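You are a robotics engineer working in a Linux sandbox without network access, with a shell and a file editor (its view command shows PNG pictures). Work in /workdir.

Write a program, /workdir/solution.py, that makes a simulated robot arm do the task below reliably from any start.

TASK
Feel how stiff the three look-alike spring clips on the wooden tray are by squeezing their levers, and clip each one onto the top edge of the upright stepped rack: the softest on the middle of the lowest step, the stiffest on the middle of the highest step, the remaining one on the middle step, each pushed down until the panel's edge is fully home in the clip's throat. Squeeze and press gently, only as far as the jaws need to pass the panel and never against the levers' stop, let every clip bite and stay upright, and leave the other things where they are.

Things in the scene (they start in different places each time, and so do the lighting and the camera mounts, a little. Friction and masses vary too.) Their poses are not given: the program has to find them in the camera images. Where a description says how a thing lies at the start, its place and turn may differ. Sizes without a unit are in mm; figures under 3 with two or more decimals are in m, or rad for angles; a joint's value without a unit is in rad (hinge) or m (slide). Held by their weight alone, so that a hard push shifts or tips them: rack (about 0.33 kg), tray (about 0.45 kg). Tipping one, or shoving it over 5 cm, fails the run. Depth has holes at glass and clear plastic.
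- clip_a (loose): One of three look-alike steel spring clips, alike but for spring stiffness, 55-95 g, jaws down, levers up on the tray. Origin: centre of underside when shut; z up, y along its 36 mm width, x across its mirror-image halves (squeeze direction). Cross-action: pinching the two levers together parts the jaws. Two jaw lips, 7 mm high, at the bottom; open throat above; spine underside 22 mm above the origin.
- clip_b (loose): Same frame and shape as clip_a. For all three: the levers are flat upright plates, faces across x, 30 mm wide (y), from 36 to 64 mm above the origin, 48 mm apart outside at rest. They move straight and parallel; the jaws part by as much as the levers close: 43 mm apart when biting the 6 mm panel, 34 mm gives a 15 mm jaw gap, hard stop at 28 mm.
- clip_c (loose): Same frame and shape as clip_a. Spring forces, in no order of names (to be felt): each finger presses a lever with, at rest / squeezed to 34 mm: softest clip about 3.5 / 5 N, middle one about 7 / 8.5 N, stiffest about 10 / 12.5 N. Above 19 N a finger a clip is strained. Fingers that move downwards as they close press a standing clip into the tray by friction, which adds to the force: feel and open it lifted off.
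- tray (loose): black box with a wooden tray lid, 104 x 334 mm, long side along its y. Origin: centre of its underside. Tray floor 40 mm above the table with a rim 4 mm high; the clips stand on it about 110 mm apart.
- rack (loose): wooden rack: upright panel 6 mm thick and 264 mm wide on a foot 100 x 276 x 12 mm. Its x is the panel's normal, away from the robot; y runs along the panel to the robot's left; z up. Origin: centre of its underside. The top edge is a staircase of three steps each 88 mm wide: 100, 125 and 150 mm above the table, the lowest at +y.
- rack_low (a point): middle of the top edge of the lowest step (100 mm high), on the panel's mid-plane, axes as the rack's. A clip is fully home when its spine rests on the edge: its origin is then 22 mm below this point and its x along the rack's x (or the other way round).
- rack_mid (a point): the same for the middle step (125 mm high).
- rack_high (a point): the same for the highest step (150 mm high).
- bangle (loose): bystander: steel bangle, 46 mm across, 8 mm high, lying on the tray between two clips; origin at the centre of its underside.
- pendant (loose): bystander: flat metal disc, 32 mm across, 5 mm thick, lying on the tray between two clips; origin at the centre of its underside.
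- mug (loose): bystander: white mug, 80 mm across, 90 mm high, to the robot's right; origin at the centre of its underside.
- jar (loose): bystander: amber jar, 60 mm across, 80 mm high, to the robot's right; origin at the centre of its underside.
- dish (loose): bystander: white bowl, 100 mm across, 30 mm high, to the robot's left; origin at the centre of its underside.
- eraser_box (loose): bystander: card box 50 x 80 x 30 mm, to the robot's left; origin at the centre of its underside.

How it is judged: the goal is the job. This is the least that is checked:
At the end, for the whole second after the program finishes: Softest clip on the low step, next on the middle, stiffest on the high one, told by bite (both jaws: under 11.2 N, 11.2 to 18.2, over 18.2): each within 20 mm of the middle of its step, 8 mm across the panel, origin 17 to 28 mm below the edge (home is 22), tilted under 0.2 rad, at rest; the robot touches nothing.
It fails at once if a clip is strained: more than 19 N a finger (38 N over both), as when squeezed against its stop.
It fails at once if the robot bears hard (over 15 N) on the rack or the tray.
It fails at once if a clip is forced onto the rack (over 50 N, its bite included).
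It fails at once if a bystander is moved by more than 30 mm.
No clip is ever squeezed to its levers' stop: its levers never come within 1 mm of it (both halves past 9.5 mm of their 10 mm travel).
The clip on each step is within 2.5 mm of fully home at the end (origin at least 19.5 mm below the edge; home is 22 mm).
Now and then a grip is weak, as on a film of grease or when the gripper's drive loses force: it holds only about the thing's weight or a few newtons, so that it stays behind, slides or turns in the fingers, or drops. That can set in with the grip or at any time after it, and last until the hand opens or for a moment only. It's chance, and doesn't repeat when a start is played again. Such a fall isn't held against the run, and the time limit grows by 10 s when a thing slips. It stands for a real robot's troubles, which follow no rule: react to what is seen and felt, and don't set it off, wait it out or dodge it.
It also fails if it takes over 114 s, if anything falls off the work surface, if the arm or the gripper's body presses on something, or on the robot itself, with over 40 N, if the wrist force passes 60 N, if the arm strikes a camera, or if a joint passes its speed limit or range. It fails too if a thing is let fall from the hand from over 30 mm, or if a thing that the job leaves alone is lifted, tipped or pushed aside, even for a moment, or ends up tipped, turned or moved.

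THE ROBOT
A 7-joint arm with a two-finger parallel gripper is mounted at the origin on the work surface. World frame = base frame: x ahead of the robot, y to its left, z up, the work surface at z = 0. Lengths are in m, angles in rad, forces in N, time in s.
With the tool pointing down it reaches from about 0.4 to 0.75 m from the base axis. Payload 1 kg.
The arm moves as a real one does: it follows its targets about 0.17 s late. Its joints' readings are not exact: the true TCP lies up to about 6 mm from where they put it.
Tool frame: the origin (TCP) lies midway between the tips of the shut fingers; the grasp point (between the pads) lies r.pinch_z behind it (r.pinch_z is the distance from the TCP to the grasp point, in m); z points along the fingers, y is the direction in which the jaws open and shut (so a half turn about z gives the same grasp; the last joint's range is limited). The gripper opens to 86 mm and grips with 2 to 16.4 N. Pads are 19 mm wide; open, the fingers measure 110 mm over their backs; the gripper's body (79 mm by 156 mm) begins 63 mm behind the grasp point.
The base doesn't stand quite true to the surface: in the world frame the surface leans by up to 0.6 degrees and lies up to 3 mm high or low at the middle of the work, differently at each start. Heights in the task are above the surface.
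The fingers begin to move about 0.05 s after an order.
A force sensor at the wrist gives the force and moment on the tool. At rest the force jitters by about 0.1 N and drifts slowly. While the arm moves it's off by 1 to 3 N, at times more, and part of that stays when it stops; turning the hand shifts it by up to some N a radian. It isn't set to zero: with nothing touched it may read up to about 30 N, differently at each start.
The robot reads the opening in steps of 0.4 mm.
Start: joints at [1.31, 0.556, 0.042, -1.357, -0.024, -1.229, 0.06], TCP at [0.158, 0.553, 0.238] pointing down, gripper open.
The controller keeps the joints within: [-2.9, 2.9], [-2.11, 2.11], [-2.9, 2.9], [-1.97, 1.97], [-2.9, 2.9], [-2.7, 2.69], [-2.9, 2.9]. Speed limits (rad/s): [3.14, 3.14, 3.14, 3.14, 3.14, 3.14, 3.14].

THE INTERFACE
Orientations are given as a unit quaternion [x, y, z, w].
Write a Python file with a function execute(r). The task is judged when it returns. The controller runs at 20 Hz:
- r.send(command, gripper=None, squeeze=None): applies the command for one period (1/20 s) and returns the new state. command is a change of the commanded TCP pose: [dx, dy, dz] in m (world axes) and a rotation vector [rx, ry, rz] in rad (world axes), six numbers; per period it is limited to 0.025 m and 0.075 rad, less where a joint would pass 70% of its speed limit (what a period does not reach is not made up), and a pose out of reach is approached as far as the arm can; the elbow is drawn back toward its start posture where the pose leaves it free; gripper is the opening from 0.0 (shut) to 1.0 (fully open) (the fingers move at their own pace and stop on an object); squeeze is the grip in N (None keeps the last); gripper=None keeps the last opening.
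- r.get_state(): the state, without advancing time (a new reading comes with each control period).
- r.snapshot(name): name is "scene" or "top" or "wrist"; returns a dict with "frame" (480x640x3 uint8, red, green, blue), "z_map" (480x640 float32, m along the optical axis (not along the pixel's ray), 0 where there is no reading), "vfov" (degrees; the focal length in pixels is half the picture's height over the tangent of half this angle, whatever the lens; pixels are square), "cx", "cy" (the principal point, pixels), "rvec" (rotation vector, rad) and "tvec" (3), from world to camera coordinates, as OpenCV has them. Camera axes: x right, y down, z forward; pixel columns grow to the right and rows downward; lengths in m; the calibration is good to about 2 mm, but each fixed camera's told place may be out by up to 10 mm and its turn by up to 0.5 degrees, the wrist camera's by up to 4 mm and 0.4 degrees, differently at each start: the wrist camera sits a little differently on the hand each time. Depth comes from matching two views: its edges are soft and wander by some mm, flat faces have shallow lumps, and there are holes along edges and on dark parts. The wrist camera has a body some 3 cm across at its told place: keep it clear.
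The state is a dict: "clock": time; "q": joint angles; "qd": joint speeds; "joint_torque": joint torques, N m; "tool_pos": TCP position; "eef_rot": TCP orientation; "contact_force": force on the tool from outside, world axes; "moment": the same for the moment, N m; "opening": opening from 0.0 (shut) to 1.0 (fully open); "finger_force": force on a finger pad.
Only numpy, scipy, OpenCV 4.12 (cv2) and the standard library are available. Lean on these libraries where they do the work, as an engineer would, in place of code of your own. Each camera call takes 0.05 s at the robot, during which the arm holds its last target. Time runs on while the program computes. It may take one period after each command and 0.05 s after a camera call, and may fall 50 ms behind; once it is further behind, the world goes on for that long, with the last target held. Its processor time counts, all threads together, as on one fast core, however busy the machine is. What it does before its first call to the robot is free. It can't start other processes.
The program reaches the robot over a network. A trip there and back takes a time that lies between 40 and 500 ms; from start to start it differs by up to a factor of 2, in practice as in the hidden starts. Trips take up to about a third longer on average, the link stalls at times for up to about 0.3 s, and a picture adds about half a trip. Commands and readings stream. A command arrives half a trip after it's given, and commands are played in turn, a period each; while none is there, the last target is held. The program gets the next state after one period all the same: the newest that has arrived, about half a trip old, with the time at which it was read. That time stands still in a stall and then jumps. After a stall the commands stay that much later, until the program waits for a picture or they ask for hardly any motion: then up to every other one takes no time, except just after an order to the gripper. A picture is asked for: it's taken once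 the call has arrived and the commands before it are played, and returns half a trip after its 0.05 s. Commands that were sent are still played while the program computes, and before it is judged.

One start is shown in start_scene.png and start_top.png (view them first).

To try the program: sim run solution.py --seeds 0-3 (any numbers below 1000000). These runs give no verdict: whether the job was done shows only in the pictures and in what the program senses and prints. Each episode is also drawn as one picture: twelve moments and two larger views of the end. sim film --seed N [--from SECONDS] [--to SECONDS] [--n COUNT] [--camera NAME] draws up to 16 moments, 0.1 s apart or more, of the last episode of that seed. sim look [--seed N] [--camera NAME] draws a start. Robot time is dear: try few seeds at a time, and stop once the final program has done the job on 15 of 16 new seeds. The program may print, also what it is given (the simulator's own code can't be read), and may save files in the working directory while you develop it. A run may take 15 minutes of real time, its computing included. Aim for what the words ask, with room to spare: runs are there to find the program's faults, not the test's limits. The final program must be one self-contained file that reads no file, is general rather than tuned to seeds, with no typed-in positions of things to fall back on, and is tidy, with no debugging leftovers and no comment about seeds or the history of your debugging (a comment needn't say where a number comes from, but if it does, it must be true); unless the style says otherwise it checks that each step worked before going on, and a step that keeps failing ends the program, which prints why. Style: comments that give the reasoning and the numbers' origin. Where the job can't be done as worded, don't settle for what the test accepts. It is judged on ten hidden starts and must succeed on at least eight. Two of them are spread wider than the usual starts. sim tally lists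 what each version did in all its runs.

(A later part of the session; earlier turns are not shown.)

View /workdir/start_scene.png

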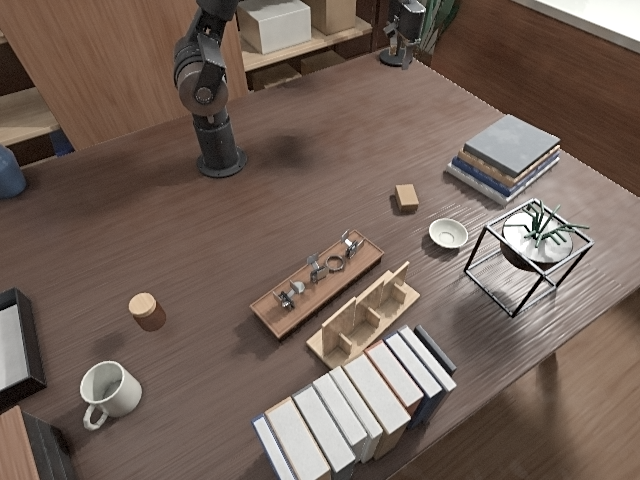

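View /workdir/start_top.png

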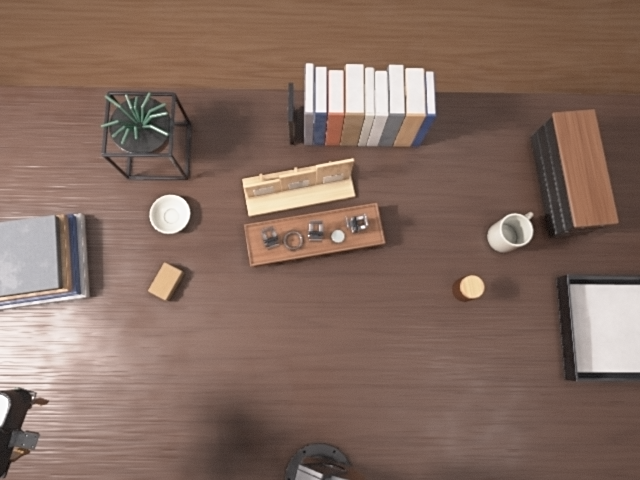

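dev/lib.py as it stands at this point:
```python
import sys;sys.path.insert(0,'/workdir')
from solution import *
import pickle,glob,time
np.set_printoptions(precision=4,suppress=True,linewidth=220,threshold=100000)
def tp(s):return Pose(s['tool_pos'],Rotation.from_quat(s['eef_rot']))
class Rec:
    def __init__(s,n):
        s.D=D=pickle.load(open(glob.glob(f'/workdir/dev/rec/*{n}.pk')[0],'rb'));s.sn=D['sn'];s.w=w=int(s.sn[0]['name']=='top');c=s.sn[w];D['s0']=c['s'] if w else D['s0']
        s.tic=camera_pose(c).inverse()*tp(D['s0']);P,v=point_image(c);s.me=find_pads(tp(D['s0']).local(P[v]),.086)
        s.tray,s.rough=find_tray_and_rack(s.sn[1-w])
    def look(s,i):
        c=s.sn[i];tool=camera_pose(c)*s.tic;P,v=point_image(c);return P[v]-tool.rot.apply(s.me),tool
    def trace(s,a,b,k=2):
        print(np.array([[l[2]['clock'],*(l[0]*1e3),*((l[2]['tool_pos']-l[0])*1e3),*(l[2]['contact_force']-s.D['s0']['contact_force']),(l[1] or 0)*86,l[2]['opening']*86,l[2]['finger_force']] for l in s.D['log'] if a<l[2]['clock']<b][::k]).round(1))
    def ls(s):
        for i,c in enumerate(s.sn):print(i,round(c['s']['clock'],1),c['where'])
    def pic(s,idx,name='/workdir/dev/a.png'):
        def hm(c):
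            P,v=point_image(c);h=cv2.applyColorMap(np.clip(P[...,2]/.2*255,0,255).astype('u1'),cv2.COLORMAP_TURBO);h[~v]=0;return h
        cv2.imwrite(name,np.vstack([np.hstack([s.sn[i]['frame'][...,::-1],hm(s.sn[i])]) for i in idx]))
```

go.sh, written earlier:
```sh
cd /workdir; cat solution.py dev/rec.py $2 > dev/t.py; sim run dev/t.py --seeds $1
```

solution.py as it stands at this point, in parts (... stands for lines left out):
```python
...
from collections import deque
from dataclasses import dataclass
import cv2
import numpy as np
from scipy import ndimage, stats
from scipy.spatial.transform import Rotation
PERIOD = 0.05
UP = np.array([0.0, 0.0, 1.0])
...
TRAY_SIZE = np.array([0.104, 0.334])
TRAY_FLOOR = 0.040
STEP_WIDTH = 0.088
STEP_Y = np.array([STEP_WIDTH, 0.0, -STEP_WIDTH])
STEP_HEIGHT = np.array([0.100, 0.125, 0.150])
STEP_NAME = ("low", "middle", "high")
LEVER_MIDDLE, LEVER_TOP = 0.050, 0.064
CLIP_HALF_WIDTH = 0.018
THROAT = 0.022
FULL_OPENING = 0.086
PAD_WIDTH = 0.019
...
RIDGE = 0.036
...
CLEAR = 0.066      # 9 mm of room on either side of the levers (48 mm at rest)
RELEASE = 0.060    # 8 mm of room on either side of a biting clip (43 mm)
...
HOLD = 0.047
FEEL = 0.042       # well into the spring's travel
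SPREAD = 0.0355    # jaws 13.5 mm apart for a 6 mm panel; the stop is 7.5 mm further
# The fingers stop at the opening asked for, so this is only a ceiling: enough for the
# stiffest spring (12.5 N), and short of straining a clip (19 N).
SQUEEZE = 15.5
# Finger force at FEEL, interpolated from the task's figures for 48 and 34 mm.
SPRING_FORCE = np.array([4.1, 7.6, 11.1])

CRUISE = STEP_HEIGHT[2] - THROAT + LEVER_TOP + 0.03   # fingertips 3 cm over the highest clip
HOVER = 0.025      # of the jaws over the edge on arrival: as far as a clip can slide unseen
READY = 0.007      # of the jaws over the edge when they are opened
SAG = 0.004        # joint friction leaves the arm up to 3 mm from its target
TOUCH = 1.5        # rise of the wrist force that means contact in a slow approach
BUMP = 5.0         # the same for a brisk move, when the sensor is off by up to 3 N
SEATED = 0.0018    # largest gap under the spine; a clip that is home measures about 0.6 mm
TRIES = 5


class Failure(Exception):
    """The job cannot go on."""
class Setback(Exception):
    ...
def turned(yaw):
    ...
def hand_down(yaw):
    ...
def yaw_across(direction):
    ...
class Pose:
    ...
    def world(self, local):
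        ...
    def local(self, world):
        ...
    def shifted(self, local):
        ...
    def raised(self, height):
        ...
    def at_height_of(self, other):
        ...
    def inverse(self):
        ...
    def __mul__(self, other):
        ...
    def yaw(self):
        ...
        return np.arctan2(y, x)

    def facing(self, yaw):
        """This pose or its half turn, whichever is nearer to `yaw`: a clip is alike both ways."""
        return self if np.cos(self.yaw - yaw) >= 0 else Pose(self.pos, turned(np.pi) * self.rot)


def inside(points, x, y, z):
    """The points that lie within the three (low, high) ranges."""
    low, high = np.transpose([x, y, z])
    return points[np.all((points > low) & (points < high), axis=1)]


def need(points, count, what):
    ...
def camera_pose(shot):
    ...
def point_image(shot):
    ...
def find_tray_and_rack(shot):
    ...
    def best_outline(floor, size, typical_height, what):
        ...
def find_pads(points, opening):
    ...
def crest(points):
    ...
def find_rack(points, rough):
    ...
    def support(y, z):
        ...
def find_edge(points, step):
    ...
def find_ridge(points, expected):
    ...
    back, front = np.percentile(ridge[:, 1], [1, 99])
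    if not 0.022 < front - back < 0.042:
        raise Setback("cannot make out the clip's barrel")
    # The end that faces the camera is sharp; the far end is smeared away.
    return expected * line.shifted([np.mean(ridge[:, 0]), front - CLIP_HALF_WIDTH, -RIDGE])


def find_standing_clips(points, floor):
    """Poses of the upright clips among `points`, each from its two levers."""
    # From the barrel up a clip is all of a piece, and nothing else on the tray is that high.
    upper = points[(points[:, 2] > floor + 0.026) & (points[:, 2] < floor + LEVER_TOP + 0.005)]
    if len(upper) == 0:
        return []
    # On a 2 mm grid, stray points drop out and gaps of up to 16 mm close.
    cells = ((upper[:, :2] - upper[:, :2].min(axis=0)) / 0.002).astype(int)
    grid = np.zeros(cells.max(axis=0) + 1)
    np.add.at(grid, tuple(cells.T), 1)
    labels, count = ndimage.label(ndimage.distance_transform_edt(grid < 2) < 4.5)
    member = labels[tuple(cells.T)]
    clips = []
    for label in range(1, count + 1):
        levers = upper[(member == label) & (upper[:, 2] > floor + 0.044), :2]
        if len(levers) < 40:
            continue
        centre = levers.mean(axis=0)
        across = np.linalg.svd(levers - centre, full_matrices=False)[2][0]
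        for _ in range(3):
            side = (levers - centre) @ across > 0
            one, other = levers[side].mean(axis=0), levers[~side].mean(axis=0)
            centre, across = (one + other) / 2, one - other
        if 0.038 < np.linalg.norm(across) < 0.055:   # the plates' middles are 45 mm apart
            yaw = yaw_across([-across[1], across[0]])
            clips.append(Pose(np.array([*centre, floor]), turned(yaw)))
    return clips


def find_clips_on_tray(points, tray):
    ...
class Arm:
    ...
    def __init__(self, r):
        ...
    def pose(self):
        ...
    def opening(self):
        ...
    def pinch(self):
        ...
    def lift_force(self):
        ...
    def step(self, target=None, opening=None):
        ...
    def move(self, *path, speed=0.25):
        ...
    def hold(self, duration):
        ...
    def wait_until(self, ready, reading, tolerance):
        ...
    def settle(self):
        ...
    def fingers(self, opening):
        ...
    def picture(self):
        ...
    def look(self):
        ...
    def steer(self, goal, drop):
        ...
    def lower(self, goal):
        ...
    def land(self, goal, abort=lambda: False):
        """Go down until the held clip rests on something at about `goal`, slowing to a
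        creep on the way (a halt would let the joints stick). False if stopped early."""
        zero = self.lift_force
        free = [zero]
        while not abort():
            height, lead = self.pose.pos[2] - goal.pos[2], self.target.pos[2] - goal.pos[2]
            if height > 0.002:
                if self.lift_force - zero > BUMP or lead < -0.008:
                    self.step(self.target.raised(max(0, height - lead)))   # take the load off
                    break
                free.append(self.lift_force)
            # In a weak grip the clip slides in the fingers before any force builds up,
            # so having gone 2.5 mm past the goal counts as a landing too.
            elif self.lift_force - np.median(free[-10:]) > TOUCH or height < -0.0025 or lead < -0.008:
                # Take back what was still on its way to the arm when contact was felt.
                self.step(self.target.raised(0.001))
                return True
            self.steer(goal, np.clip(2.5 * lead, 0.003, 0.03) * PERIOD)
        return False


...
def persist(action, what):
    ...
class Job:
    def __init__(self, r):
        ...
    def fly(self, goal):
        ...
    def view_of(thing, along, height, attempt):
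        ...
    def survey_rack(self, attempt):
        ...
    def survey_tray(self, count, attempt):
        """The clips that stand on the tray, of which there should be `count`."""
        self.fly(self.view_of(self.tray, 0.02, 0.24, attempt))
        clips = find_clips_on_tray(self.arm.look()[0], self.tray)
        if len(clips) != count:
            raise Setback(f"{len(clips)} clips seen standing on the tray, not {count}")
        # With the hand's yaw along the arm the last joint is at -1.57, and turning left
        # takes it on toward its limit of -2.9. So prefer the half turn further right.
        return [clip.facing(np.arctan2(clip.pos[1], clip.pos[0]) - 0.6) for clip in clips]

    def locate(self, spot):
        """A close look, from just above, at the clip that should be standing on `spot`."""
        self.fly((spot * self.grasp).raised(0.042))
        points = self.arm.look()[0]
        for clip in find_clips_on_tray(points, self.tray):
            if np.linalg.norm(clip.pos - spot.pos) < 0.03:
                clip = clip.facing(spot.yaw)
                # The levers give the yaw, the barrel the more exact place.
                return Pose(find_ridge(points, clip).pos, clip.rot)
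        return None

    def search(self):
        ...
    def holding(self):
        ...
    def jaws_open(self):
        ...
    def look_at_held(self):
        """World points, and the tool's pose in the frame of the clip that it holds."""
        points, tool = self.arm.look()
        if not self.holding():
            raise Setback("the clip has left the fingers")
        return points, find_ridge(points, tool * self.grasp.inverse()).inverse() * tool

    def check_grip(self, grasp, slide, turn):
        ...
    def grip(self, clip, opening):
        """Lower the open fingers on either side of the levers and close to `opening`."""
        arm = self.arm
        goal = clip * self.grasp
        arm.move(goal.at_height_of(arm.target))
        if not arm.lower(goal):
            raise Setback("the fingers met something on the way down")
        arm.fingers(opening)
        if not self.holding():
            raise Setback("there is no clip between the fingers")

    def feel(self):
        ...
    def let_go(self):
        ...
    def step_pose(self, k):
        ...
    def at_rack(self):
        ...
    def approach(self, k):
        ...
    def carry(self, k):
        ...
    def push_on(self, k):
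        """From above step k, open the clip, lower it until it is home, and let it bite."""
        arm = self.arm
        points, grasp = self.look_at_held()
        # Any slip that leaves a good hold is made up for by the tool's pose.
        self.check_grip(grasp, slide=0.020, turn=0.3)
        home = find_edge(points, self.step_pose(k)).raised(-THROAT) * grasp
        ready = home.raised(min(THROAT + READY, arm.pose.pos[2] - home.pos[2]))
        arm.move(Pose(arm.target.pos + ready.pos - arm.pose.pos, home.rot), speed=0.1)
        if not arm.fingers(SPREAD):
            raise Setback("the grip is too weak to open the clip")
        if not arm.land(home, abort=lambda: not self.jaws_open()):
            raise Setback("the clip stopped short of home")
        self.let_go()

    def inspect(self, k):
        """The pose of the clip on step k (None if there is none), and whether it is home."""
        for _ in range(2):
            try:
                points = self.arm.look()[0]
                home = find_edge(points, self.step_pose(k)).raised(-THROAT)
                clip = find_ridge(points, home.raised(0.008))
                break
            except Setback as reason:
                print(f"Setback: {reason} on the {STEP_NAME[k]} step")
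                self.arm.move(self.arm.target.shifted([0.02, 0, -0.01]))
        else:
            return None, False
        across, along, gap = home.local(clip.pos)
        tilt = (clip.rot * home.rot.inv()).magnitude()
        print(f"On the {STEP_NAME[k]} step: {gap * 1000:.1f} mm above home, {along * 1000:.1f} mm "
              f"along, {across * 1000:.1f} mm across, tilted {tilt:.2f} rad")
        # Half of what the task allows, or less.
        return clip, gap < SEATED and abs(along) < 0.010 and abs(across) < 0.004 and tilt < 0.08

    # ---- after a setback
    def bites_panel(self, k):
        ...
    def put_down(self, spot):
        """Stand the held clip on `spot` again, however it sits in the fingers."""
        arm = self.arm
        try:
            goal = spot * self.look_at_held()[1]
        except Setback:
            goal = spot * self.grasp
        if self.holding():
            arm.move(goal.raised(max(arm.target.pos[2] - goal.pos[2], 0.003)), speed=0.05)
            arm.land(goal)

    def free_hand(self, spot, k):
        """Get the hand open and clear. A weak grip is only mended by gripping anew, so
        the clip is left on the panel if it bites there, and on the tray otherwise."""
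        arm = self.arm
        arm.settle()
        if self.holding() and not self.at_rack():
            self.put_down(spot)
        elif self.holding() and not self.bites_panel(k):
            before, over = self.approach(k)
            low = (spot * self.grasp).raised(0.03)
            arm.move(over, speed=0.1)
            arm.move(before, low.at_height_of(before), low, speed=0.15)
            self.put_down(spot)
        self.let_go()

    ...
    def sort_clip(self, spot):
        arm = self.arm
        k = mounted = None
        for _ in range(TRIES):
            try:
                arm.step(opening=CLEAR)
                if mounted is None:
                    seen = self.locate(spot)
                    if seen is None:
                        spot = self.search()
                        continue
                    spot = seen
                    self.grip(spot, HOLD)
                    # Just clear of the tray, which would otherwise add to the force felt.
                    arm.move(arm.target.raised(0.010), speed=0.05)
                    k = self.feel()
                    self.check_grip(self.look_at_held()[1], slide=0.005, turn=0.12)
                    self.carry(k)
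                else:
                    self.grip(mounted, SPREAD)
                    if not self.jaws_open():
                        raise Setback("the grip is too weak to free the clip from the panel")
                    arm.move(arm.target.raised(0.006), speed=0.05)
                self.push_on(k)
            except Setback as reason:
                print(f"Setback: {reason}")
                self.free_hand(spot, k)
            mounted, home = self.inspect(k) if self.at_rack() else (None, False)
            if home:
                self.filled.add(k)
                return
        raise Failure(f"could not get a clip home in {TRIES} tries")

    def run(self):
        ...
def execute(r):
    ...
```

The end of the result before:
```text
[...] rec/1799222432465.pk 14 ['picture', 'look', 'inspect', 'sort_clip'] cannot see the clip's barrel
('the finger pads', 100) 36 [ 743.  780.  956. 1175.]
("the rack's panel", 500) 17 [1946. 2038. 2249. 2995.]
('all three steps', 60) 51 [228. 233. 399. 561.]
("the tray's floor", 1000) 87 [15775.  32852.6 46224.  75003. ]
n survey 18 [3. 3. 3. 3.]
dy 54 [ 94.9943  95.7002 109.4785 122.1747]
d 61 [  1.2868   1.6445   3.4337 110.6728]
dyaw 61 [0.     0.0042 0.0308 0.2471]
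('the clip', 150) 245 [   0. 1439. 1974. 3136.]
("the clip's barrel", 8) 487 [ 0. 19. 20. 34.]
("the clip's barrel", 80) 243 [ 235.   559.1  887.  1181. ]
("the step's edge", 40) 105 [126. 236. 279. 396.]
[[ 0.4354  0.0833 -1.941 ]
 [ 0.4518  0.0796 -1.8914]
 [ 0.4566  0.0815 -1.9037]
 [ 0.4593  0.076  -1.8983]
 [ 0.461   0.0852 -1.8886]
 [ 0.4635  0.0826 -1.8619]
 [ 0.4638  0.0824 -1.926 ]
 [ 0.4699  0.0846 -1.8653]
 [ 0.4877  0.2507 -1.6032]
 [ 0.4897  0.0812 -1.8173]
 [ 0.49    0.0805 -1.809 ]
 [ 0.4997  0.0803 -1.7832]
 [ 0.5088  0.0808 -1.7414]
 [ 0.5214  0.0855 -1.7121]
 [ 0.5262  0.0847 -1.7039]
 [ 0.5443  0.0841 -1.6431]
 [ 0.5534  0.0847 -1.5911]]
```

```bash
cd /workdir/dev; python3 - <<'E'
from lib import *
from scipy.optimize import least_squares
L=pickle.load(open(glob.glob('rec/*66256.pk')[0],'rb'))['log'];S=[l[2] for l in L]
q=np.array([s['q'] for s in S]);p=np.array([s['tool_pos'] for s in S]);w=Rotation.from_quat([s['eef_rot'] for s in S]).apply([0,0,1])
R1=Rotation.from_euler('ZYZ',q[:,:3]);R2=R1*Rotation.from_euler('Y',-q[:,3:4])
A=np.stack([np.tile([0,0,1.],(len(q),1)),R1.apply([0,0,1]),R2.apply([0,0,1]),w,R1.apply([1,0,0]),R2.apply([1,0,0])],-1).reshape(-1,6)
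x,res,*_=np.linalg.lstsq(A,p.ravel(),rcond=None);print(x,np.sqrt(res/len(A)))
h,a,b,Lw=x[:4]
for z in (.075,.12,.24): print(z,np.sqrt(a*a+b*b+2*a*b*np.cos(1.97)-(z+Lw-h)**2))
E
```

```text
[-0.4398  0.3724  0.3771 -0.5591  0.0544  0.0411] [0.0126]
0.075 0.41197059420305127
0.12 0.4143400358494348
0.24 0.39635680662785766
```

```bash
cd /workdir/dev; python3 - <<'E'
from lib import *
from scipy.optimize import least_squares
S=[l[2] for f in ('66256','71210') for l in pickle.load(open(glob.glob(f'rec/*{f}.pk')[0],'rb'))['log']][::3]
q=np.array([s['q'] for s in S]);p=np.array([s['tool_pos'] for s in S]);w=Rotation.from_quat([s['eef_rot'] for s in S]).apply([0,0,1])
for s2 in(1,-1):
 for s3 in (1,-1):
  for s4 in(1,-1):
    R1=Rotation.from_euler('ZYZ',q[:,:3]*[1,s2,s3]);R2=R1*Rotation.from_euler('Y',s4*q[:,3:4])
    A=np.stack([np.tile([0,0,1.],(len(q),1)),R1.apply([0,0,1]),R2.apply([0,0,1]),w],-1).reshape(-1,4)
    x,res,*_=np.linalg.lstsq(A,p.ravel(),rcond=None);print(s2,s3,s4,x,np.sqrt(res/len(A)))
E
```

```text
1 1 1 [6.7887 0.9794 0.0752 7.4872] [0.0588]
1 1 -1 [-0.3584  0.4414  0.3568 -0.3452] [0.0152]
1 -1 1 [6.8411 1.0351 0.117  7.6051] [0.0544]
1 -1 -1 [3.0208 0.5737 0.2445 3.2081] [0.0449]
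-1 1 1 [ 3.9196 -0.6958 -0.1519  3.2929] [0.0567]
-1 1 -1 [ 6.6002 -0.8728  0.0097  5.7443] [0.0621]
-1 -1 1 [ 6.1668 -0.819  -0.0516  5.3806] [0.0615]
-1 -1 -1 [ 7.3813 -0.9296 -0.035   6.4576] [0.0615]
```

```bash
cd /workdir; cat solution.py > dev/p3.py; cat >> dev/p3.py <<'E'
def execute(r):
    a=Arm(r);h=1.2;u=np.array([np.cos(h),np.sin(h),0])
    for rad,lean in((.46,0),(.44,0),(.44,.06),(.42,.06),(.40,.12)):
        a.move(Pose(u*rad+.08*UP,Rotation.from_rotvec(lean*np.cross(UP,u))*hand_down(h-.6)));a.settle()
        print(rad,lean,a.state['q'].round(3),((a.pose.pos-a.target.pos)*1e3).round(1),a.pose.rot.apply(UP)@u)
E
sim run dev/p3.py --seeds 0
```

```text
seed 0: ran (8.02 s, 0.05 s of it while the program computed)
  peaks (forces smoothed over 0.04 s; joint_speed as a share of its limit): {'wrist_N': 1.06, 'joint_speed': 0.32}
  printed:
    0.46 0 [ 1.239  0.557  0.016 -1.92  -0.016 -0.662 -0.905] [ 1.2 -0.6  0. ] 0.002484995864388814
    0.44 0 [ 1.313  0.554 -0.082 -1.947  0.07  -0.641 -0.983] [ 1.3 -0.1 -0.1] 0.0018373717929729908
    0.44 0.06 [ 1.308  0.579 -0.081 -1.895  0.067 -0.727 -0.982] [ 1.4 -0.7  0.4] -0.056218677483488404
    0.42 0.06 [ 1.345  0.566 -0.126 -1.938  0.106 -0.703 -1.017] [1.3 0.1 0. ] -0.058025180452241
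    0.4 0.12 [ 1.353  0.565 -0.137 -1.942  0.111 -0.756 -1.023] [1.6 0.5 1.6] -0.11312151065011551
seed 0 drawn, picture: /workdir/pics/film_24_0.png
1 run
```

```bash
cd /workdir; python3 - <<'E'
s=open('solution.py').read()
def rep(a,b):
    global s
    assert s.count(a)==1,a
    s=s.replace(a,b)
rep('''def inside(points''','''def within_reach(tool):
    """Close to the base the elbow runs out of bend. Leaning the wrist outward makes up
    for it, 0.06 rad for 20 mm as measured; a standing clip gives way to so small a lean."""
    radius = np.linalg.norm(tool.pos[:2])
    lean = np.clip(3.0 * (NEAREST - radius), 0.0, 0.15)
    return Pose(tool.pos, Rotation.from_rotvec(lean * np.cross(UP, tool.pos) / radius) * tool.rot)


def inside(points''')
rep('''SAG = 0.004 ''','''NEAREST = 0.44     # from the base, at the tray's height: the elbow is 0.03 rad off its limit
SAG = 0.004 ''')
rep("self.fly((spot * self.grasp).raised(0.042))","self.fly(within_reach(spot * self.grasp).raised(0.042))")
rep("goal = clip * self.grasp","goal = within_reach(clip * self.grasp)")
rep('''            goal = spot * self.look_at_held()[1]
        except Setback:
            goal = spot * self.grasp
''','''            grasp = self.look_at_held()[1]
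        except Setback:
            grasp = self.grasp
        goal = within_reach(spot * grasp)
''')
rep("low = (spot * self.grasp).raised(0.03)","low = within_reach(spot * self.grasp).raised(0.03)")
rep("self.fly(self.view_of(self.tray, 0.02, 0.24, attempt))","self.fly(within_reach(self.view_of(self.tray, 0.02, 0.24, attempt)))")
open('solution.py','w').write(s)
E
(cat dev/inj.py; echo 'NEAREST=0.49') > dev/inj3.py; echo none grip none > dev/plan.txt;  sh dev/go.sh 11 dev/inj3.py
```

```text
seed 11: stopped at 114.01 s: out of time (114.01 s, 0.41 s of it while the program computed)
  peaks (forces smoothed over 0.04 s; joint_speed as a share of its limit): {'wrist_N': 14.76, 'joint_speed': 0.29}
  printed:
    12.9 Felt 4.0 N at 42.2 mm: for the low step
    24.1 On the low step: 0.8 mm above home, -0.9 mm along, 0.5 mm across, tilted 0.01 rad
    29.2 INJECT grip
    33.3 Setback: the grip is too weak to move the levers
    42.9 Felt 11.1 N at 42.2 mm: for the high step
    49.4 Setback: the clip stopped short of home
    64.3 Felt 11.1 N at 42.2 mm: for the high step
    70.6 Setback: the clip stopped short of home
    85.5 Felt 11.2 N at 42.2 mm: for the high step
    91.8 Setback: the clip stopped short of home
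    107.1 Felt 11.6 N at 42.2 mm: for the high step
    113.6 Setback: the clip stopped short of home
    /workdir/dev/rec/1799222743908.pk
seed 11 drawn, picture: /workdir/pics/film_25_11.png
1 run
```

```bash
cd /workdir/dev; python3 - <<'E'
from lib import *
r=Rec('43908');r.ls();r.trace(40,50.5,3)
idx=[i for i,c in enumerate(r.sn) if 39<c['s']['clock']<70 or 9<c['s']['clock']<20][:12]
G=Pose(.0385*UP,hand_down(0))
ims=[]
for i in idx:
    c=r.sn[i];im=cv2.resize(c['frame'][170:410,230:450,::-1],None,fx=1.6,fy=1.6,interpolation=cv2.INTER_CUBIC);cv2.putText(im,'%.1f'%c['s']['clock'],(5,20),0,.7,(0,0,255),2);ims.append(im)
    if 'look_at_held' in c['where']:
        P,tool=r.look(i);e=tool*G.inverse();k=find_ridge(P,e);print(c['s']['clock'],e.local(k.pos)*1e3,(e.rot.inv()*k.rot).as_rotvec())
ims+=[ims[0]*0]*(12-len(ims))
cv2.imwrite('a.png',np.vstack([np.hstack(ims[i:i+4]) for i in(0,4,8)]))
E
```

View /workdir/dev/a.png

```text
0 0.3 ['<lambda>', 'persist', '__init__', 'execute']
1 0.7 ['__init__', '<lambda>', 'persist', '__init__']
2 4.7 ['picture', 'look', 'survey_rack', 'persist']
3 7.0 ['picture', 'look', 'survey_tray', '<lambda>']
4 9.1 ['picture', 'look', 'locate', 'sort_clip']
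5 14.2 ['picture', 'look', 'look_at_held', 'sort_clip']
6 17.8 ['picture', 'look', 'look_at_held', 'push_on']
7 24.1 ['picture', 'look', 'inspect', 'sort_clip']
8 27.1 ['picture', 'look', 'locate', 'sort_clip']
9 34.1 ['picture', 'look', 'look_at_held', 'put_down']
10 39.0 ['picture', 'look', 'locate', 'sort_clip']
11 44.2 ['picture', 'look', 'look_at_held', 'sort_clip']
12 47.3 ['picture', 'look', 'look_at_held', 'push_on']
13 51.1 ['picture', 'look', 'look_at_held', 'bites_panel']
14 55.2 ['picture', 'look', 'look_at_held', 'put_down']
15 60.5 ['picture', 'look', 'locate', 'sort_clip']
16 65.8 ['picture', 'look', 'look_at_held', 'sort_clip']
17 68.7 ['picture', 'look', 'look_at_held', 'push_on']
18 72.6 ['picture', 'look', 'look_at_held', 'bites_panel']
19 76.5 ['picture', 'look', 'look_at_held', 'put_down']
20 81.6 ['picture', 'look', 'locate', 'sort_clip']
21 86.7 ['picture', 'look', 'look_at_held', 'sort_clip']
22 89.7 ['picture', 'look', 'look_at_held', 'push_on']
23 93.8 ['picture', 'look', 'look_at_held', 'bites_panel']
24 97.7 ['picture', 'look', 'look_at_held', 'put_down']
25 103.0 ['picture', 'look', 'locate', 'sort_clip']
26 108.4 ['picture', 'look', 'look_at_held', 'sort_clip']
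27 111.6 ['picture', 'look', 'look_at_held', 'push_on']
[[  40.   447.6  -97.7   86.8    6.    -2.    25.    -0.1    0.2    1.1   66.    66.1    0. ]
 [  40.2  447.3  -97.5   79.3    3.5   -1.7   23.6    0.2   -0.1   -0.5   66.    66.1    0. ]
 [  40.3  447.2  -97.4   74.8    2.3   -1.6   19.2    0.2    0.2    0.5   66.    66.1    0. ]
 [  40.5  447.2  -97.4   74.8    1.6   -1.4   11.4    0.5    0.8   -0.4   66.    66.1    0. ]
 [  40.6  447.2  -97.4   74.8    0.8   -1.2    3.7    0.1    0.4    0.3   66.    66.1    0. ]
 [  40.8  447.2  -97.4   74.8    1.    -0.6    1.1   -0.4    0.1    0.1   66.    66.1    0. ]
 [  40.9  447.2  -97.4   74.8    1.2   -0.2    0.6   -0.2    0.     0.5   66.    66.1    0. ]
 [  41.1  447.2  -97.4   74.8    1.3    0.2    0.5    0.     0.     0.5   58.9   66.1    0. ]
 [  41.2  447.2  -97.4   74.8    1.3    0.2    0.4   -0.1   -0.1    0.4   51.8   65.     0. ]
 [  41.4  447.2  -97.4   74.8    1.2    0.1    0.3    0.     0.1    0.3   47.    58.5    0. ]
 [  41.5  447.2  -97.4   74.8    1.1   -0.1    0.3   -0.1    0.1    0.3   47.    52.     0.1]
 [  41.6  447.2  -97.4   74.8    1.4   -0.3    0.6    0.2   -0.1    1.    47.    48.4   10.1]
 [  41.8  447.2  -97.4   75.2    1.2   -0.3    0.2   -0.5    0.1    2.5   47.    47.3   10.4]
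 [  41.9  447.2  -97.4   78.4    1.2   -0.3   -3.    -0.2    0.     2.4   47.    47.3   10.4]
 [  42.1  447.2  -97.4   82.7    1.2   -0.4   -7.3   -0.4    0.4    2.5   47.    47.3   10.4]
 [  42.3  447.2  -97.4   84.8    1.2   -0.3   -9.4    0.3    0.2    1.8   47.    47.3   10.1]
 [  42.4  447.2  -97.4   84.8   -2.3    0.6   -9.     0.1    0.5   -0.9   42.    47.3   10.2]
 [  42.6  447.2  -97.4   84.8   -2.1    0.8   -4.    -0.1   -0.2   -0.4   42.    46.9   10.3]
 [  42.7  447.2  -97.4   84.8   -0.2    0.5   -1.3   -0.2    0.4   -0.5   42.    43.    11. ]
 [  42.9  447.2  -97.4   84.8    0.5    0.4   -0.5   -0.3    0.1   -0.3   42.    42.2   11.1]
 [  43.   447.2  -97.4   84.8    0.9    0.4   -0.1   -0.2    0.2   -0.4   47.    42.2   11.1]
 [  43.2  447.2  -97.4   84.8    1.1    0.1    0.1   -0.1    0.1   -0.8   47.    42.2   11.1]
 [  43.3  447.2  -97.4   84.8    1.2    0.     0.1   -0.2   -0.    -0.6   47.    44.    10.8]
 [  43.4  447.2  -97.4   84.8    1.2   -0.     0.1   -0.2    0.    -0.7   47.    47.3   10.2]
 [  43.6  447.2  -97.4   84.8    1.2    0.     0.2   -0.3   -0.2   -0.7   47.    47.3   10.2]
 [  43.8  447.2  -97.4   84.8    1.2   -0.2    0.3   -0.2   -0.1   -0.5   47.    47.3   10.2]
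 [  44.4  447.2  -97.4   86.2    1.2   -0.1   -1.1   -0.2    0.2   -0.5   47.    47.3   10.2]
 [  44.5  447.2  -97.4   98.5    1.1   -0.1  -13.5   -0.3   -0.    -0.7   47.    47.3   10.2]
 [  44.6  447.2  -97.4  123.3    0.6    0.   -37.9   -0.4    0.3   -0.6   47.    47.3   10.2]
 [  44.7  447.2  -97.4  152.1    0.3    0.1  -65.6   -0.4    0.3   -1.1   47.    47.3   10.2]
 [  44.9  447.2  -97.4  180.9    0.8   -0.3  -71.4    0.1    0.1   -0.6   47.    47.3   10.2]
 [  45.1  455.6  -98.6  201.5   -8.1    1.2  -73.8    0.     1.3   -0.9   47.    47.3   10.2]
 [  45.2  476.6 -101.7  209.7  -28.6    4.   -54.8   -0.7   -0.1   -0.8   47.    47.3   10.2]
 [  45.4  506.  -105.9  209.7  -56.4    7.9  -27.5   -0.     1.1    0.8   47.    47.3   10.2]
 [  45.6  535.4 -110.2  209.7  -76.2   10.3   -8.     0.1   -0.8    0.5   47.    47.3   10.2]
 [  45.7  564.8 -114.5  209.7  -83.7   10.6    4.7    0.5   -0.1    0.5   47.    47.3   10.2]
 [  45.8  594.2 -118.8  209.7  -92.7   12.8    5.4   -0.1    0.1   -0.9   47.    47.3   10.2]
 [  46.   622.8 -123.6  209.7  -86.    12.5    5.8    0.2    1.3   -0.7   47.    47.3   10.2]
 [  46.1  650.6 -129.   209.7  -86.2   14.1    5.8    0.4   -0.3    0.1   47.    47.3   10.2]
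 [  46.3  674.2 -133.8  209.7  -83.9   15.3    5.7   -0.1    0.2    0.2   47.    47.3   10.2]
 [  46.4  686.  -136.2  209.7  -65.4   12.9    5.6   -0.8    0.7   -1.1   47.    47.3   10.2]
 [  46.6  687.4 -136.5  209.7  -41.7    8.7    5.4   -0.5    0.8   -1.    47.    47.3   10.2]
 [  46.7  687.4 -136.5  209.7  -17.3    3.9    4.2    1.     0.    -0.9   47.    47.3   10.2]
 [  47.4  687.3 -136.5  209.1    0.9   -0.4    1.3   -0.5    0.    -0.2   47.    47.3   10.2]
 [  47.5  686.6 -136.4  203.2    1.6   -0.5    6.9   -0.5    0.2   -0.2   47.    47.3   10.2]
 [  47.7  685.8 -136.3  195.3    2.5   -0.5   14.7   -0.6    0.    -0.3   47.    47.3   10.2]
 [  47.9  685.4 -136.2  191.4    4.7   -1.7   17.2    0.1    0.5    0.1   47.    47.3   10.2]
 [  48.   685.4 -136.2  191.4    2.3   -1.7    8.9   -0.1    0.8   -0.4   40.2   47.3   10.2]
 [  48.2  685.4 -136.2  191.4    1.3   -1.1    2.6   -0.2    0.4   -1.2   35.5   46.2   10.4]
 [  48.3  685.4 -136.2  191.4    1.2   -0.8    0.9   -0.1   -0.    -0.2   35.5   40.8   11.4]
 [  48.4  685.4 -136.2  191.4    1.2    0.2   -0.2   -0.3    0.2   -0.4   35.5   36.1   12.3]
 [  48.6  685.4 -136.2  191.4    1.1    0.6   -0.7   -0.4    0.2   -0.4   35.5   35.7   12.3]
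 [  48.8  685.3 -136.3  188.4    1.1    0.4    1.8   -0.2   -0.1   -0.2   35.5   35.7   12.3]
 [  48.9  685.3 -136.4  183.9    1.     0.2    6.    -0.4    0.3   -0.    35.5   35.7   12.3]
 [  49.   685.2 -136.4  179.4    1.2    0.     9.4   -0.     0.5   -0.3   35.5   35.7   12.3]
 [  49.2  685.2 -136.4  174.9    1.2   -0.1   12.2   -1.     0.9    2.5   35.5   35.7   12.2]
 [  49.4  685.1 -136.4  171.1    2.9   -0.8   14.7   -0.6    0.7    7.8   35.5   35.7   12. ]
 [  49.5  685.1 -136.4  185.6    4.2   -1.1   -0.8   -0.4    1.1   10.8   35.5   35.7   12. ]
 [  49.7  685.1 -136.4  185.6    4.6   -1.2   -1.2   -1.5    1.3   14.5   35.5   35.7   11.6]
 [  49.8  685.1 -136.4  185.6    4.3   -1.1   -1.     1.7    0.3    8.5   35.5   35.7   13. ]
 [  50.   685.1 -136.4  185.6   -0.5    0.6   -4.    -0.3    0.3   -0.8   35.5   35.7   12. ]
 [  50.1  685.1 -136.4  185.6   -0.7    0.2   -3.8   -0.6    0.1   -1.4   35.5   35.7   12. ]
 [  50.2  685.1 -136.4  185.6    0.7   -0.2   -1.4    0.2    0.2   -0.4   35.5   35.7   12. ]
 [  50.4  685.1 -136.4  185.6    0.6   -0.2   -1.    -0.1    0.    -0.6   35.5   35.7   12. ]]
14.2333 [0.0664 0.1669 0.0734] [-0.0037 -0.     -0.    ]
17.8417 [0.0163 0.1237 0.0086] [-0.0148  0.     -0.    ]
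44.2083 [ 0.9644 -0.5289  0.1122] [-0.015  0.     0.   ]
47.2667 [ 1.1179 -0.4875  0.0192] [-0.0229 -0.     -0.    ]
51.075 [-0.058  -0.1504  1.8748] [-0.0114 -0.     -0.    ]
55.225 [ 0.1178 -0.5207  1.8387] [-0.0177  0.      0.    ]
65.775 [1.1481 0.1843 0.0749] [-0.0327  0.     -0.    ]
68.725 [1.1686 0.1309 0.0742] [-0.0286 -0.     -0.    ]
```

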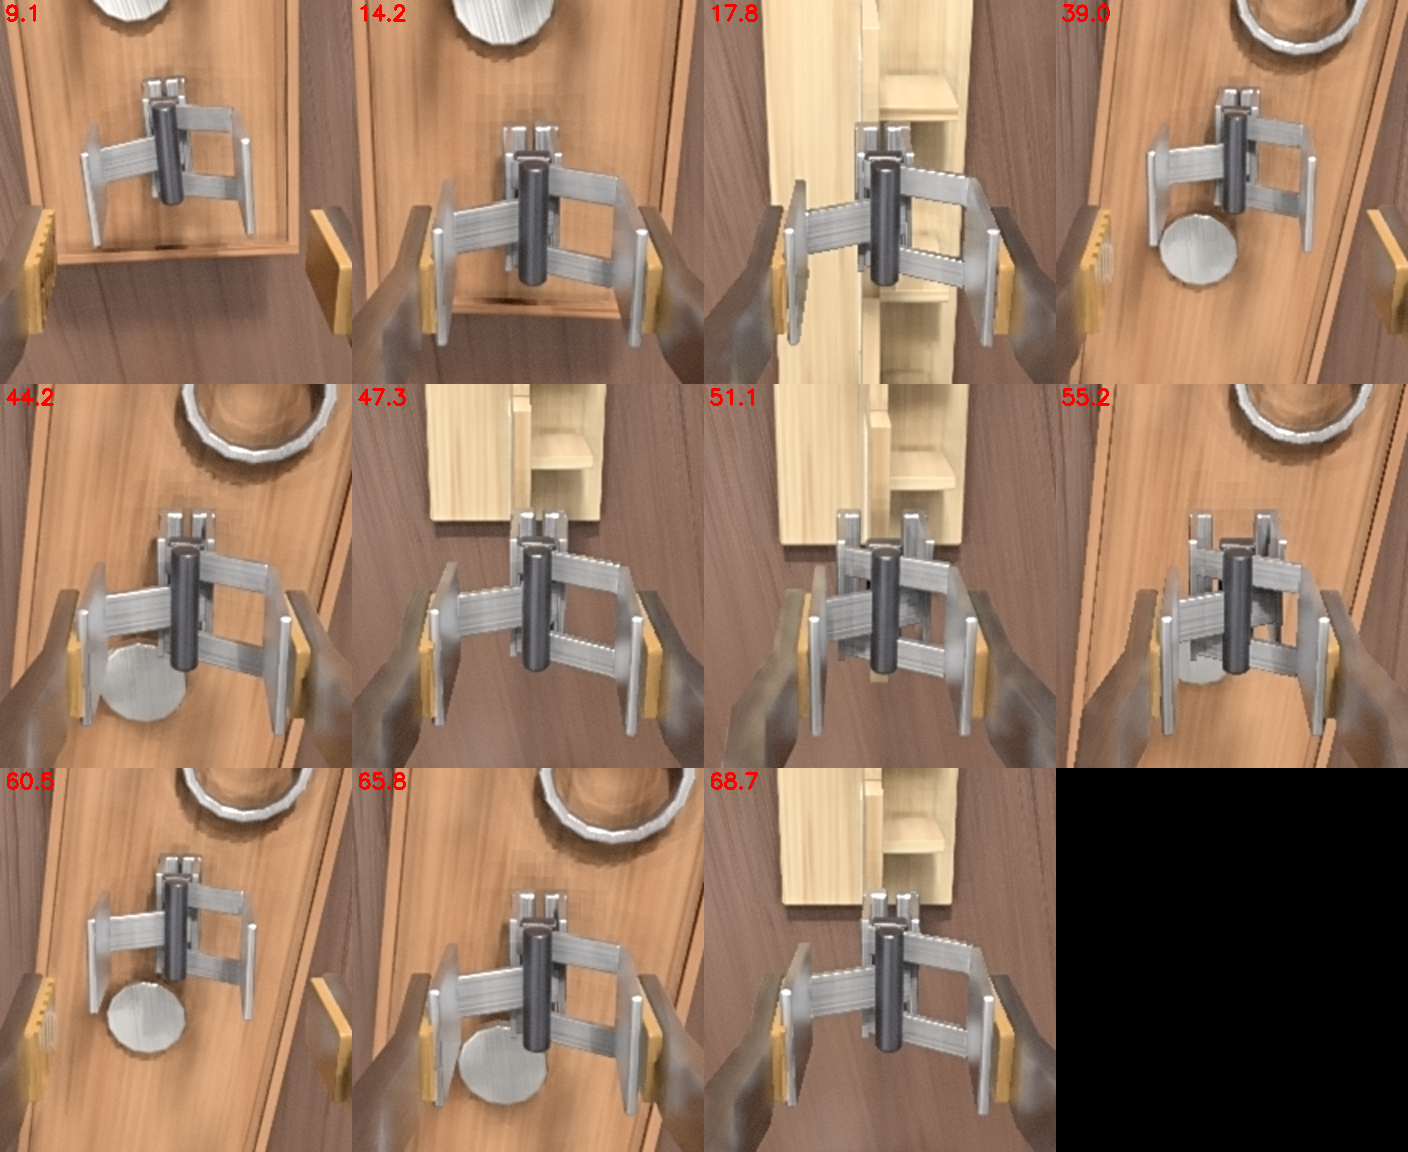

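```bash
cd /workdir/dev; cat > m3.py <<'E'
from lib import *
from scipy.optimize import least_squares
G=Pose(.0385*UP,hand_down(0))
def fit(P,clip,op):
    L=inside(clip.local(P),(-op/2-.002,op/2+.002),(-.009,.011),(.041,.059));L=L[abs(L[:,0])>op/2-.008]
    A=np.c_[np.ones(len(L)),np.sign(L[:,0]),L[:,1],L[:,2]-.05];k=np.ones(len(L),bool)
    for band in(.002,.001,.0007,.0007):
        x=np.linalg.lstsq(A[k],L[k,0],rcond=None)[0];k=abs(A@x-L[:,0])<band
    return x,(k&(L[:,0]<0)).sum(),(k&(L[:,0]>0)).sum()
for f in sorted(glob.glob('rec/*.pk')):
    r=Rec(f[-8:-3]);o=[]
    for i,c in enumerate(r.sn):
        if 'look_at_held' in c['where'] and c['s']['finger_force']>.5:
            P,tool=r.look(i);e=tool*G.inverse();k=find_ridge(P,e);x,a,b=fit(P,k,c['s']['opening']*.086)
            o.append([e.local(k.pos)[0]*1e3,x[0]*1e3,x[2],x[3],a,b,c['s']['opening']*86])
    if o and f[-8:-3] in('43908','05046','71210'):print(np.array(o).round(3))
    elif o:o=np.array(o);print(f[-8:-3],o.mean(0).round(3)[:4],o.std(0).round(3)[:4],o.min(0)[4:6])
E
python3 m3.py
```

```text
32284 [-0.195  0.145  0.004 -0.009] [0.082 0.121 0.023 0.011] [ 58. 322.]
35933 [ 0.178 -0.424  0.032 -0.024] [0.045 0.102 0.026 0.007] [104. 324.]
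53095 [ 0.193 -0.243 -0.011 -0.021] [0.109 0.128 0.015 0.008] [103. 255.]
52607 [-0.055 -0.004  0.008 -0.019] [0.03  0.053 0.005 0.003] [107. 332.]
54529 [-0.089  0.11   0.005 -0.004] [0.079 0.101 0.016 0.008] [ 87. 370.]
55033 [-0.069  0.097 -0.004 -0.016] [0.077 0.134 0.029 0.006] [136. 277.]
57751 [ 0.227 -0.083  0.017 -0.028] [0.09  0.099 0.014 0.008] [133. 247.]
89103 [-0.001  0.015 -0.006  0.   ] [0.081 0.096 0.014 0.006] [123. 294.]
91186 [-0.02   0.063  0.004 -0.039] [0.077 0.08  0.015 0.01 ] [119. 287.]
92470 [ 0.271  0.104 -0.006 -0.027] [0.051 0.049 0.01  0.003] [133. 257.]
66256 [-0.052 -0.005  0.013 -0.017] [0.145 0.165 0.024 0.013] [102. 323.]
42568 [ 0.11  -0.089  0.023 -0.018] [0.152 0.143 0.017 0.015] [ 82. 276.]
[[ -0.127   0.064   0.03   -0.007 239.    417.     47.282]
 [ -0.116   0.156   0.034  -0.02  228.    388.     47.282]
 [ -0.025  -0.249   0.04   -0.006 140.    320.     35.732]
 [ -0.135  -0.18    0.038  -0.021 155.    267.     35.732]
 [ -0.105  -0.036   0.016  -0.026 295.    334.     47.282]
 [ -0.03   -0.186   0.047  -0.037 258.    318.     47.282]
 [ -0.256   0.218  -0.003   0.012 217.    417.     43.312]
 [ -0.131  -0.111   0.012  -0.013 157.    281.     35.732]
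 [ -0.244   0.179   0.054  -0.025 245.    374.     46.921]
 [ -0.59    0.559   0.037  -0.019 217.    358.     48.004]
 [ -0.397   0.292   0.025  -0.007 183.    377.     48.004]
 [ -0.462   0.218   0.018  -0.015 250.    369.     48.004]
 [ -0.143  -0.004   0.037  -0.032 284.    377.     46.921]
 [ -0.148   0.099   0.028  -0.012 250.    341.     46.921]]
66655 [ 0.046  0.014  0.018 -0.005] [0.078 0.111 0.014 0.013] [155. 387.]
32465 [ 0.183 -0.102 -0.019 -0.01 ] [0.082 0.1   0.02  0.015] [217. 296.]
[[  0.024   0.061   0.019  -0.019 227.    333.     47.282]
 [ -0.001   0.037   0.006  -0.01  204.    359.     47.282]
 [ -0.042   0.141   0.003   0.004 231.    390.     47.282]
 [  0.058   0.087   0.007  -0.001 215.    336.     47.282]
 [  0.047  -0.062   0.011   0.002 218.    326.     46.921]
 [  0.098  -0.083   0.007  -0.013 197.    358.     46.921]]
[[  0.066  -0.232   0.002  -0.029 208.    358.     46.921]
 [  0.016  -0.265  -0.027  -0.017 195.    357.     46.921]
 [  1.195  -1.346  -0.023  -0.082 401.    259.     49.808]
 [  0.964  -1.059  -0.004  -0.084 351.    237.     47.282]
 [  1.118  -1.241  -0.018  -0.077 366.    242.     47.282]
 [ -0.058   0.112   0.011  -0.04  143.    313.     35.732]
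 [  0.118   0.131  -0.009  -0.032 145.    321.     35.732]
 [  1.148  -1.391  -0.01   -0.09  326.    216.     47.282]
 [  1.169  -1.428  -0.007  -0.08  356.    191.     47.282]
 [  0.043  -0.004   0.005  -0.026 135.    356.     35.732]
 [  0.101   0.044  -0.01    0.004 111.    402.     35.732]
 [  1.155  -1.485   0.01   -0.094 370.    203.     47.282]
 [  1.254  -1.301  -0.006  -0.097 376.    201.     47.282]
 [ -0.065   0.227  -0.014  -0.035 130.    326.     35.732]
 [  0.141  -0.074  -0.012  -0.028 146.    329.     35.732]
 [  1.39   -1.617  -0.037  -0.085 403.    184.     47.282]
 [  1.336  -1.281  -0.021  -0.072 369.    138.     47.282]]
```

```bash
cd /workdir; python3 - <<'E'
s=open('solution.py').read()
def rep(a,b):
    global s
    assert s.count(a)==1,a
    s=s.replace(a,b)
rep('''    for it, 0.06 rad for 20 mm as measured; a standing clip gives way to so small a lean."""''','''    for it, by 20 mm for 0.06 rad as measured. The limit keeps a standing clip from tipping."""''')
rep("0.0, 0.15)","0.0, 0.1)")
rep("NEAREST = 0.44     # from the base, at the tray's height: the elbow is 0.03 rad off its limit","NEAREST = 0.435    # from the base, at the tray's height: the elbow is then just short of its limit")
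rep('''def find_standing_clips''','''def find_held_clip(points, expected):
    """Pose of the clip between the pads. Friction can also lock it cocked between them.
    Its levers are then still centred on the pads, but the barrel, further down, is not."""
    barrel = find_ridge(points, expected).shifted(RIDGE * UP)
    aside = expected.local(barrel.pos)[0]
    if abs(aside) > 0.0005:   # a clip that sits square measures within about 0.3 mm
        barrel = barrel * Pose(np.zeros(3), Rotation.from_rotvec([0, -aside / (LEVER_MIDDLE - RIDGE), 0]))
    return barrel.shifted(-RIDGE * UP)


def find_standing_clips''')
rep("return points, find_ridge(points, tool * self.grasp.inverse()).inverse() * tool","return points, find_held_clip(points, tool * self.grasp.inverse()).inverse() * tool")
rep("slide=0.005, turn=0.12","slide=0.005, turn=0.16")
rep("np.clip(2.5 * lead, 0.003, 0.03)","np.clip(2.5 * lead, 0.003, 0.018)")
rep('''TOUCH = 1.5        # rise of the wrist force that means contact in a slow approach
BUMP = 5.0         # the same for a brisk move, when the sensor is off by up to 3 N''','''TOUCH = 1.5        # rise of the wrist force that means contact while creeping
BUMP = 4.0         # the same in a faster descent, when the sensor may be off by 3 N''')
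i=s.index("        points, grasp = self.look_at_held()\n        # Any slip");j=s.index("    def inspect")
s=s[:i]+'''        for _ in range(2):
            points, grasp = self.look_at_held()
            # Any slip that leaves a good hold is made up for by the tool's pose.
            self.check_grip(grasp, slide=0.020, turn=0.3)
            home = find_edge(points, self.step_pose(k)).raised(-THROAT) * grasp
            ready = home.raised(min(THROAT + READY, arm.pose.pos[2] - home.pos[2]))
            arm.move(Pose(arm.target.pos + ready.pos - arm.pose.pos, home.rot), speed=0.1)
            if not arm.fingers(SPREAD):
                raise Setback("the grip is too weak to open the clip")
            if arm.land(home, abort=lambda: not self.jaws_open()):
                self.let_go()
                return
            if not self.jaws_open():
                raise Setback("the grip gave way on the way down")
            print("Setback: the clip met something above home; aiming again")
            arm.move(arm.target.at_height_of(home.raised(THROAT + 2 * READY)), speed=0.05)
        raise Setback("the clip does not pass the edge")

'''+s[j:]
open('solution.py','w').write(s)
E
(cat dev/inj.py; echo 'NEAREST=0.49') > dev/inj3.py; echo fake10 none land12 > dev/plan.txt;  sh dev/go.sh 11 dev/inj3.py
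```

```text
seed 11: ran (72.48 s, 0.35 s of it while the program computed)
  peaks (forces smoothed over 0.04 s; joint_speed as a share of its limit): {'wrist_N': 5.86, 'joint_speed': 0.3}
  printed:
    12.8 Felt 4.0 N at 42.2 mm: for the low step
    20.1 INJECT fake10
    20.3 Setback: the clip met something above home; aiming again
    27.4 On the low step: 0.8 mm above home, 0.9 mm along, 0.5 mm across, tilted 0.00 rad
    34.4 Felt 11.1 N at 42.2 mm: for the high step
    45.2 On the high step: 1.0 mm above home, -0.7 mm along, 0.5 mm across, tilted 0.01 rad
    51.9 Felt 7.6 N at 42.2 mm: for the middle step
    58.3 INJECT land12
    58.6 Setback: the grip gave way on the way down
    62.0 On the middle step: 6.9 mm above home, -1.1 mm along, 0.2 mm across, tilted 0.01 rad
    71.0 On the middle step: 0.5 mm above home, -0.4 mm along, -0.2 mm across, tilted 0.00 rad
    71.0 All three clips are home.
    /workdir/dev/rec/1799222861428.pk
seed 11 drawn, picture: /workdir/pics/film_26_11.png
1 run
```

```bash
cd /workdir; sed -i 's/# of the jaws over the edge on arrival: as far as a clip can slide unseen/# of the jaws over the edge on arrival: a clip that slid further has dropped/' solution.py; awk 'length>115' solution.py; python3 -m pyflakes solution.py 2>&1 | head; sim run solution.py --seeds 100-107
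```

```text
seed 100: ran (60.73 s, 0.1 s of it while the program computed)
  peaks (forces smoothed over 0.04 s; joint_speed as a share of its limit): {'wrist_N': 7.86, 'joint_speed': 0.27}
  printed:
    Felt 4.0 N at 42.2 mm: for the low step
    On the low step: 0.8 mm above home, -0.5 mm along, -0.3 mm across, tilted 0.00 rad
    Felt 7.5 N at 42.2 mm: for the middle step
    On the middle step: 0.6 mm above home, -0.4 mm along, 0.4 mm across, tilted 0.02 rad
    Felt 10.9 N at 42.2 mm: for the high step
    On the high step: 0.7 mm above home, -0.7 mm along, 0.2 mm across, tilted 0.01 rad
    All three clips are home.
seed 101: ran (57.98 s)
  peaks (forces smoothed over 0.04 s; joint_speed as a share of its limit): {'wrist_N': 6.57, 'joint_speed': 0.29}
  printed:
    Felt 4.0 N at 42.2 mm: for the low step
    On the low step: 0.8 mm above home, 0.4 mm along, 0.2 mm across, tilted 0.00 rad
    Felt 7.5 N at 42.2 mm: for the middle step
    On the middle step: 0.7 mm above home, -0.3 mm along, 0.6 mm across, tilted 0.01 rad
    Felt 10.8 N at 42.2 mm: for the high step
    On the high step: 1.0 mm above home, -0.6 mm along, 0.8 mm across, tilted 0.00 rad
    All three clips are home.
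seed 102: ran (62.99 s, 0.1 s of it while the program computed)
  peaks (forces smoothed over 0.04 s; joint_speed as a share of its limit): {'wrist_N': 6.87, 'joint_speed': 0.33}
  printed:
    Felt 10.9 N at 42.2 mm: for the high step
    On the high step: 0.3 mm above home, -1.7 mm along, 0.2 mm across, tilted 0.01 rad
    Felt 4.0 N at 42.2 mm: for the low step
    On the low step: 0.4 mm above home, -1.3 mm along, 0.0 mm across, tilted 0.02 rad
    Felt 7.5 N at 42.2 mm: for the middle step
    On the middle step: 0.5 mm above home, -1.2 mm along, -0.0 mm across, tilted 0.01 rad
    All three clips are home.
seed 103: ran (56.52 s, 0.1 s of it while the program computed)
  peaks (forces smoothed over 0.04 s; joint_speed as a share of its limit): {'wrist_N': 7.82, 'joint_speed': 0.27}
  printed:
    Felt 10.9 N at 42.2 mm: for the high step
    On the high step: 0.9 mm above home, -0.1 mm along, 0.7 mm across, tilted 0.02 rad
    Felt 4.0 N at 42.2 mm: for the low step
    On the low step: 0.8 mm above home, -0.5 mm along, 0.3 mm across, tilted 0.01 rad
    Felt 7.5 N at 42.2 mm: for the middle step
    On the middle step: 0.6 mm above home, 0.1 mm along, 0.6 mm across, tilted 0.01 rad
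    All three clips are home.
seed 104: ran (62.18 s, 0.05 s of it while the program computed)
  peaks (forces smoothed over 0.04 s; joint_speed as a share of its limit): {'wrist_N': 8.5, 'joint_speed': 0.32}
  printed:
    Felt 4.0 N at 42.2 mm: for the low step
    On the low step: 0.8 mm above home, -1.9 mm along, 0.3 mm across, tilted 0.01 rad
    Felt 7.5 N at 42.2 mm: for the middle step
    On the middle step: 0.7 mm above home, 0.1 mm along, 0.3 mm across, tilted 0.01 rad
    Felt 10.9 N at 42.2 mm: for the high step
    On the high step: 0.6 mm above home, -1.4 mm along, 0.9 mm across, tilted 0.01 rad
    All three clips are home.
seed 105: ran (57.2 s, 0.26 s of it while the program computed)
  peaks (forces smoothed over 0.04 s; joint_speed as a share of its limit): {'wrist_N': 5.68, 'joint_speed': 0.35}
  printed:
    Felt 10.9 N at 42.2 mm: for the high step
    On the high step: 0.7 mm above home, -0.4 mm along, 0.3 mm across, tilted 0.00 rad
    Felt 7.5 N at 42.2 mm: for the middle step
    On the middle step: 0.8 mm above home, -1.2 mm along, 0.2 mm across, tilted 0.02 rad
    Felt 4.0 N at 42.2 mm: for the low step
    On the low step: 0.5 mm above home, -0.6 mm along, -0.1 mm across, tilted 0.00 rad
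    All three clips are home.
seed 106: ran (61.63 s, 0.2 s of it while the program computed)
  peaks (forces smoothed over 0.04 s; joint_speed as a share of its limit): {'wrist_N': 7.32, 'joint_speed': 0.26}
  printed:
    Felt 10.9 N at 42.2 mm: for the high step
    On the high step: 0.6 mm above home, 1.6 mm along, 0.7 mm across, tilted 0.01 rad
    Felt 7.5 N at 42.2 mm: for the middle step
    On the middle step: 0.3 mm above home, 0.5 mm along, -0.3 mm across, tilted 0.03 rad
    Felt 4.0 N at 42.2 mm: for the low step
    On the low step: 0.6 mm above home, 0.8 mm along, 0.2 mm across, tilted 0.02 rad
    All three clips are home.
seed 107: ran (62.31 s, 0.1 s of it while the program computed)
  peaks (forces smoothed over 0.04 s; joint_speed as a share of its limit): {'wrist_N': 6.82, 'joint_speed': 0.38}
  printed:
    Felt 4.0 N at 42.2 mm: for the low step
    On the low step: 0.7 mm above home, -0.3 mm along, -0.6 mm across, tilted 0.00 rad
    Felt 7.5 N at 42.2 mm: for the middle step
    On the middle step: 0.5 mm above home, -0.7 mm along, -0.3 mm across, tilted 0.01 rad
    Felt 10.9 N at 42.2 mm: for the high step
    On the high step: 0.4 mm above home, -0.7 mm along, -0.1 mm across, tilted 0.01 rad
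    All three clips are home.
seed 100 drawn, picture: /workdir/pics/film_34_100.png
seed 101 drawn, picture: /workdir/pics/film_34_101.png
seed 102 drawn, picture: /workdir/pics/film_34_102.png
seed 103 drawn, picture: /workdir/pics/film_34_103.png
seed 104 drawn, picture: /workdir/pics/film_34_104.png
seed 105 drawn, picture: /workdir/pics/film_34_105.png
seed 106 drawn, picture: /workdir/pics/film_34_106.png
seed 107 drawn, picture: /workdir/pics/film_34_107.png
8 run
```

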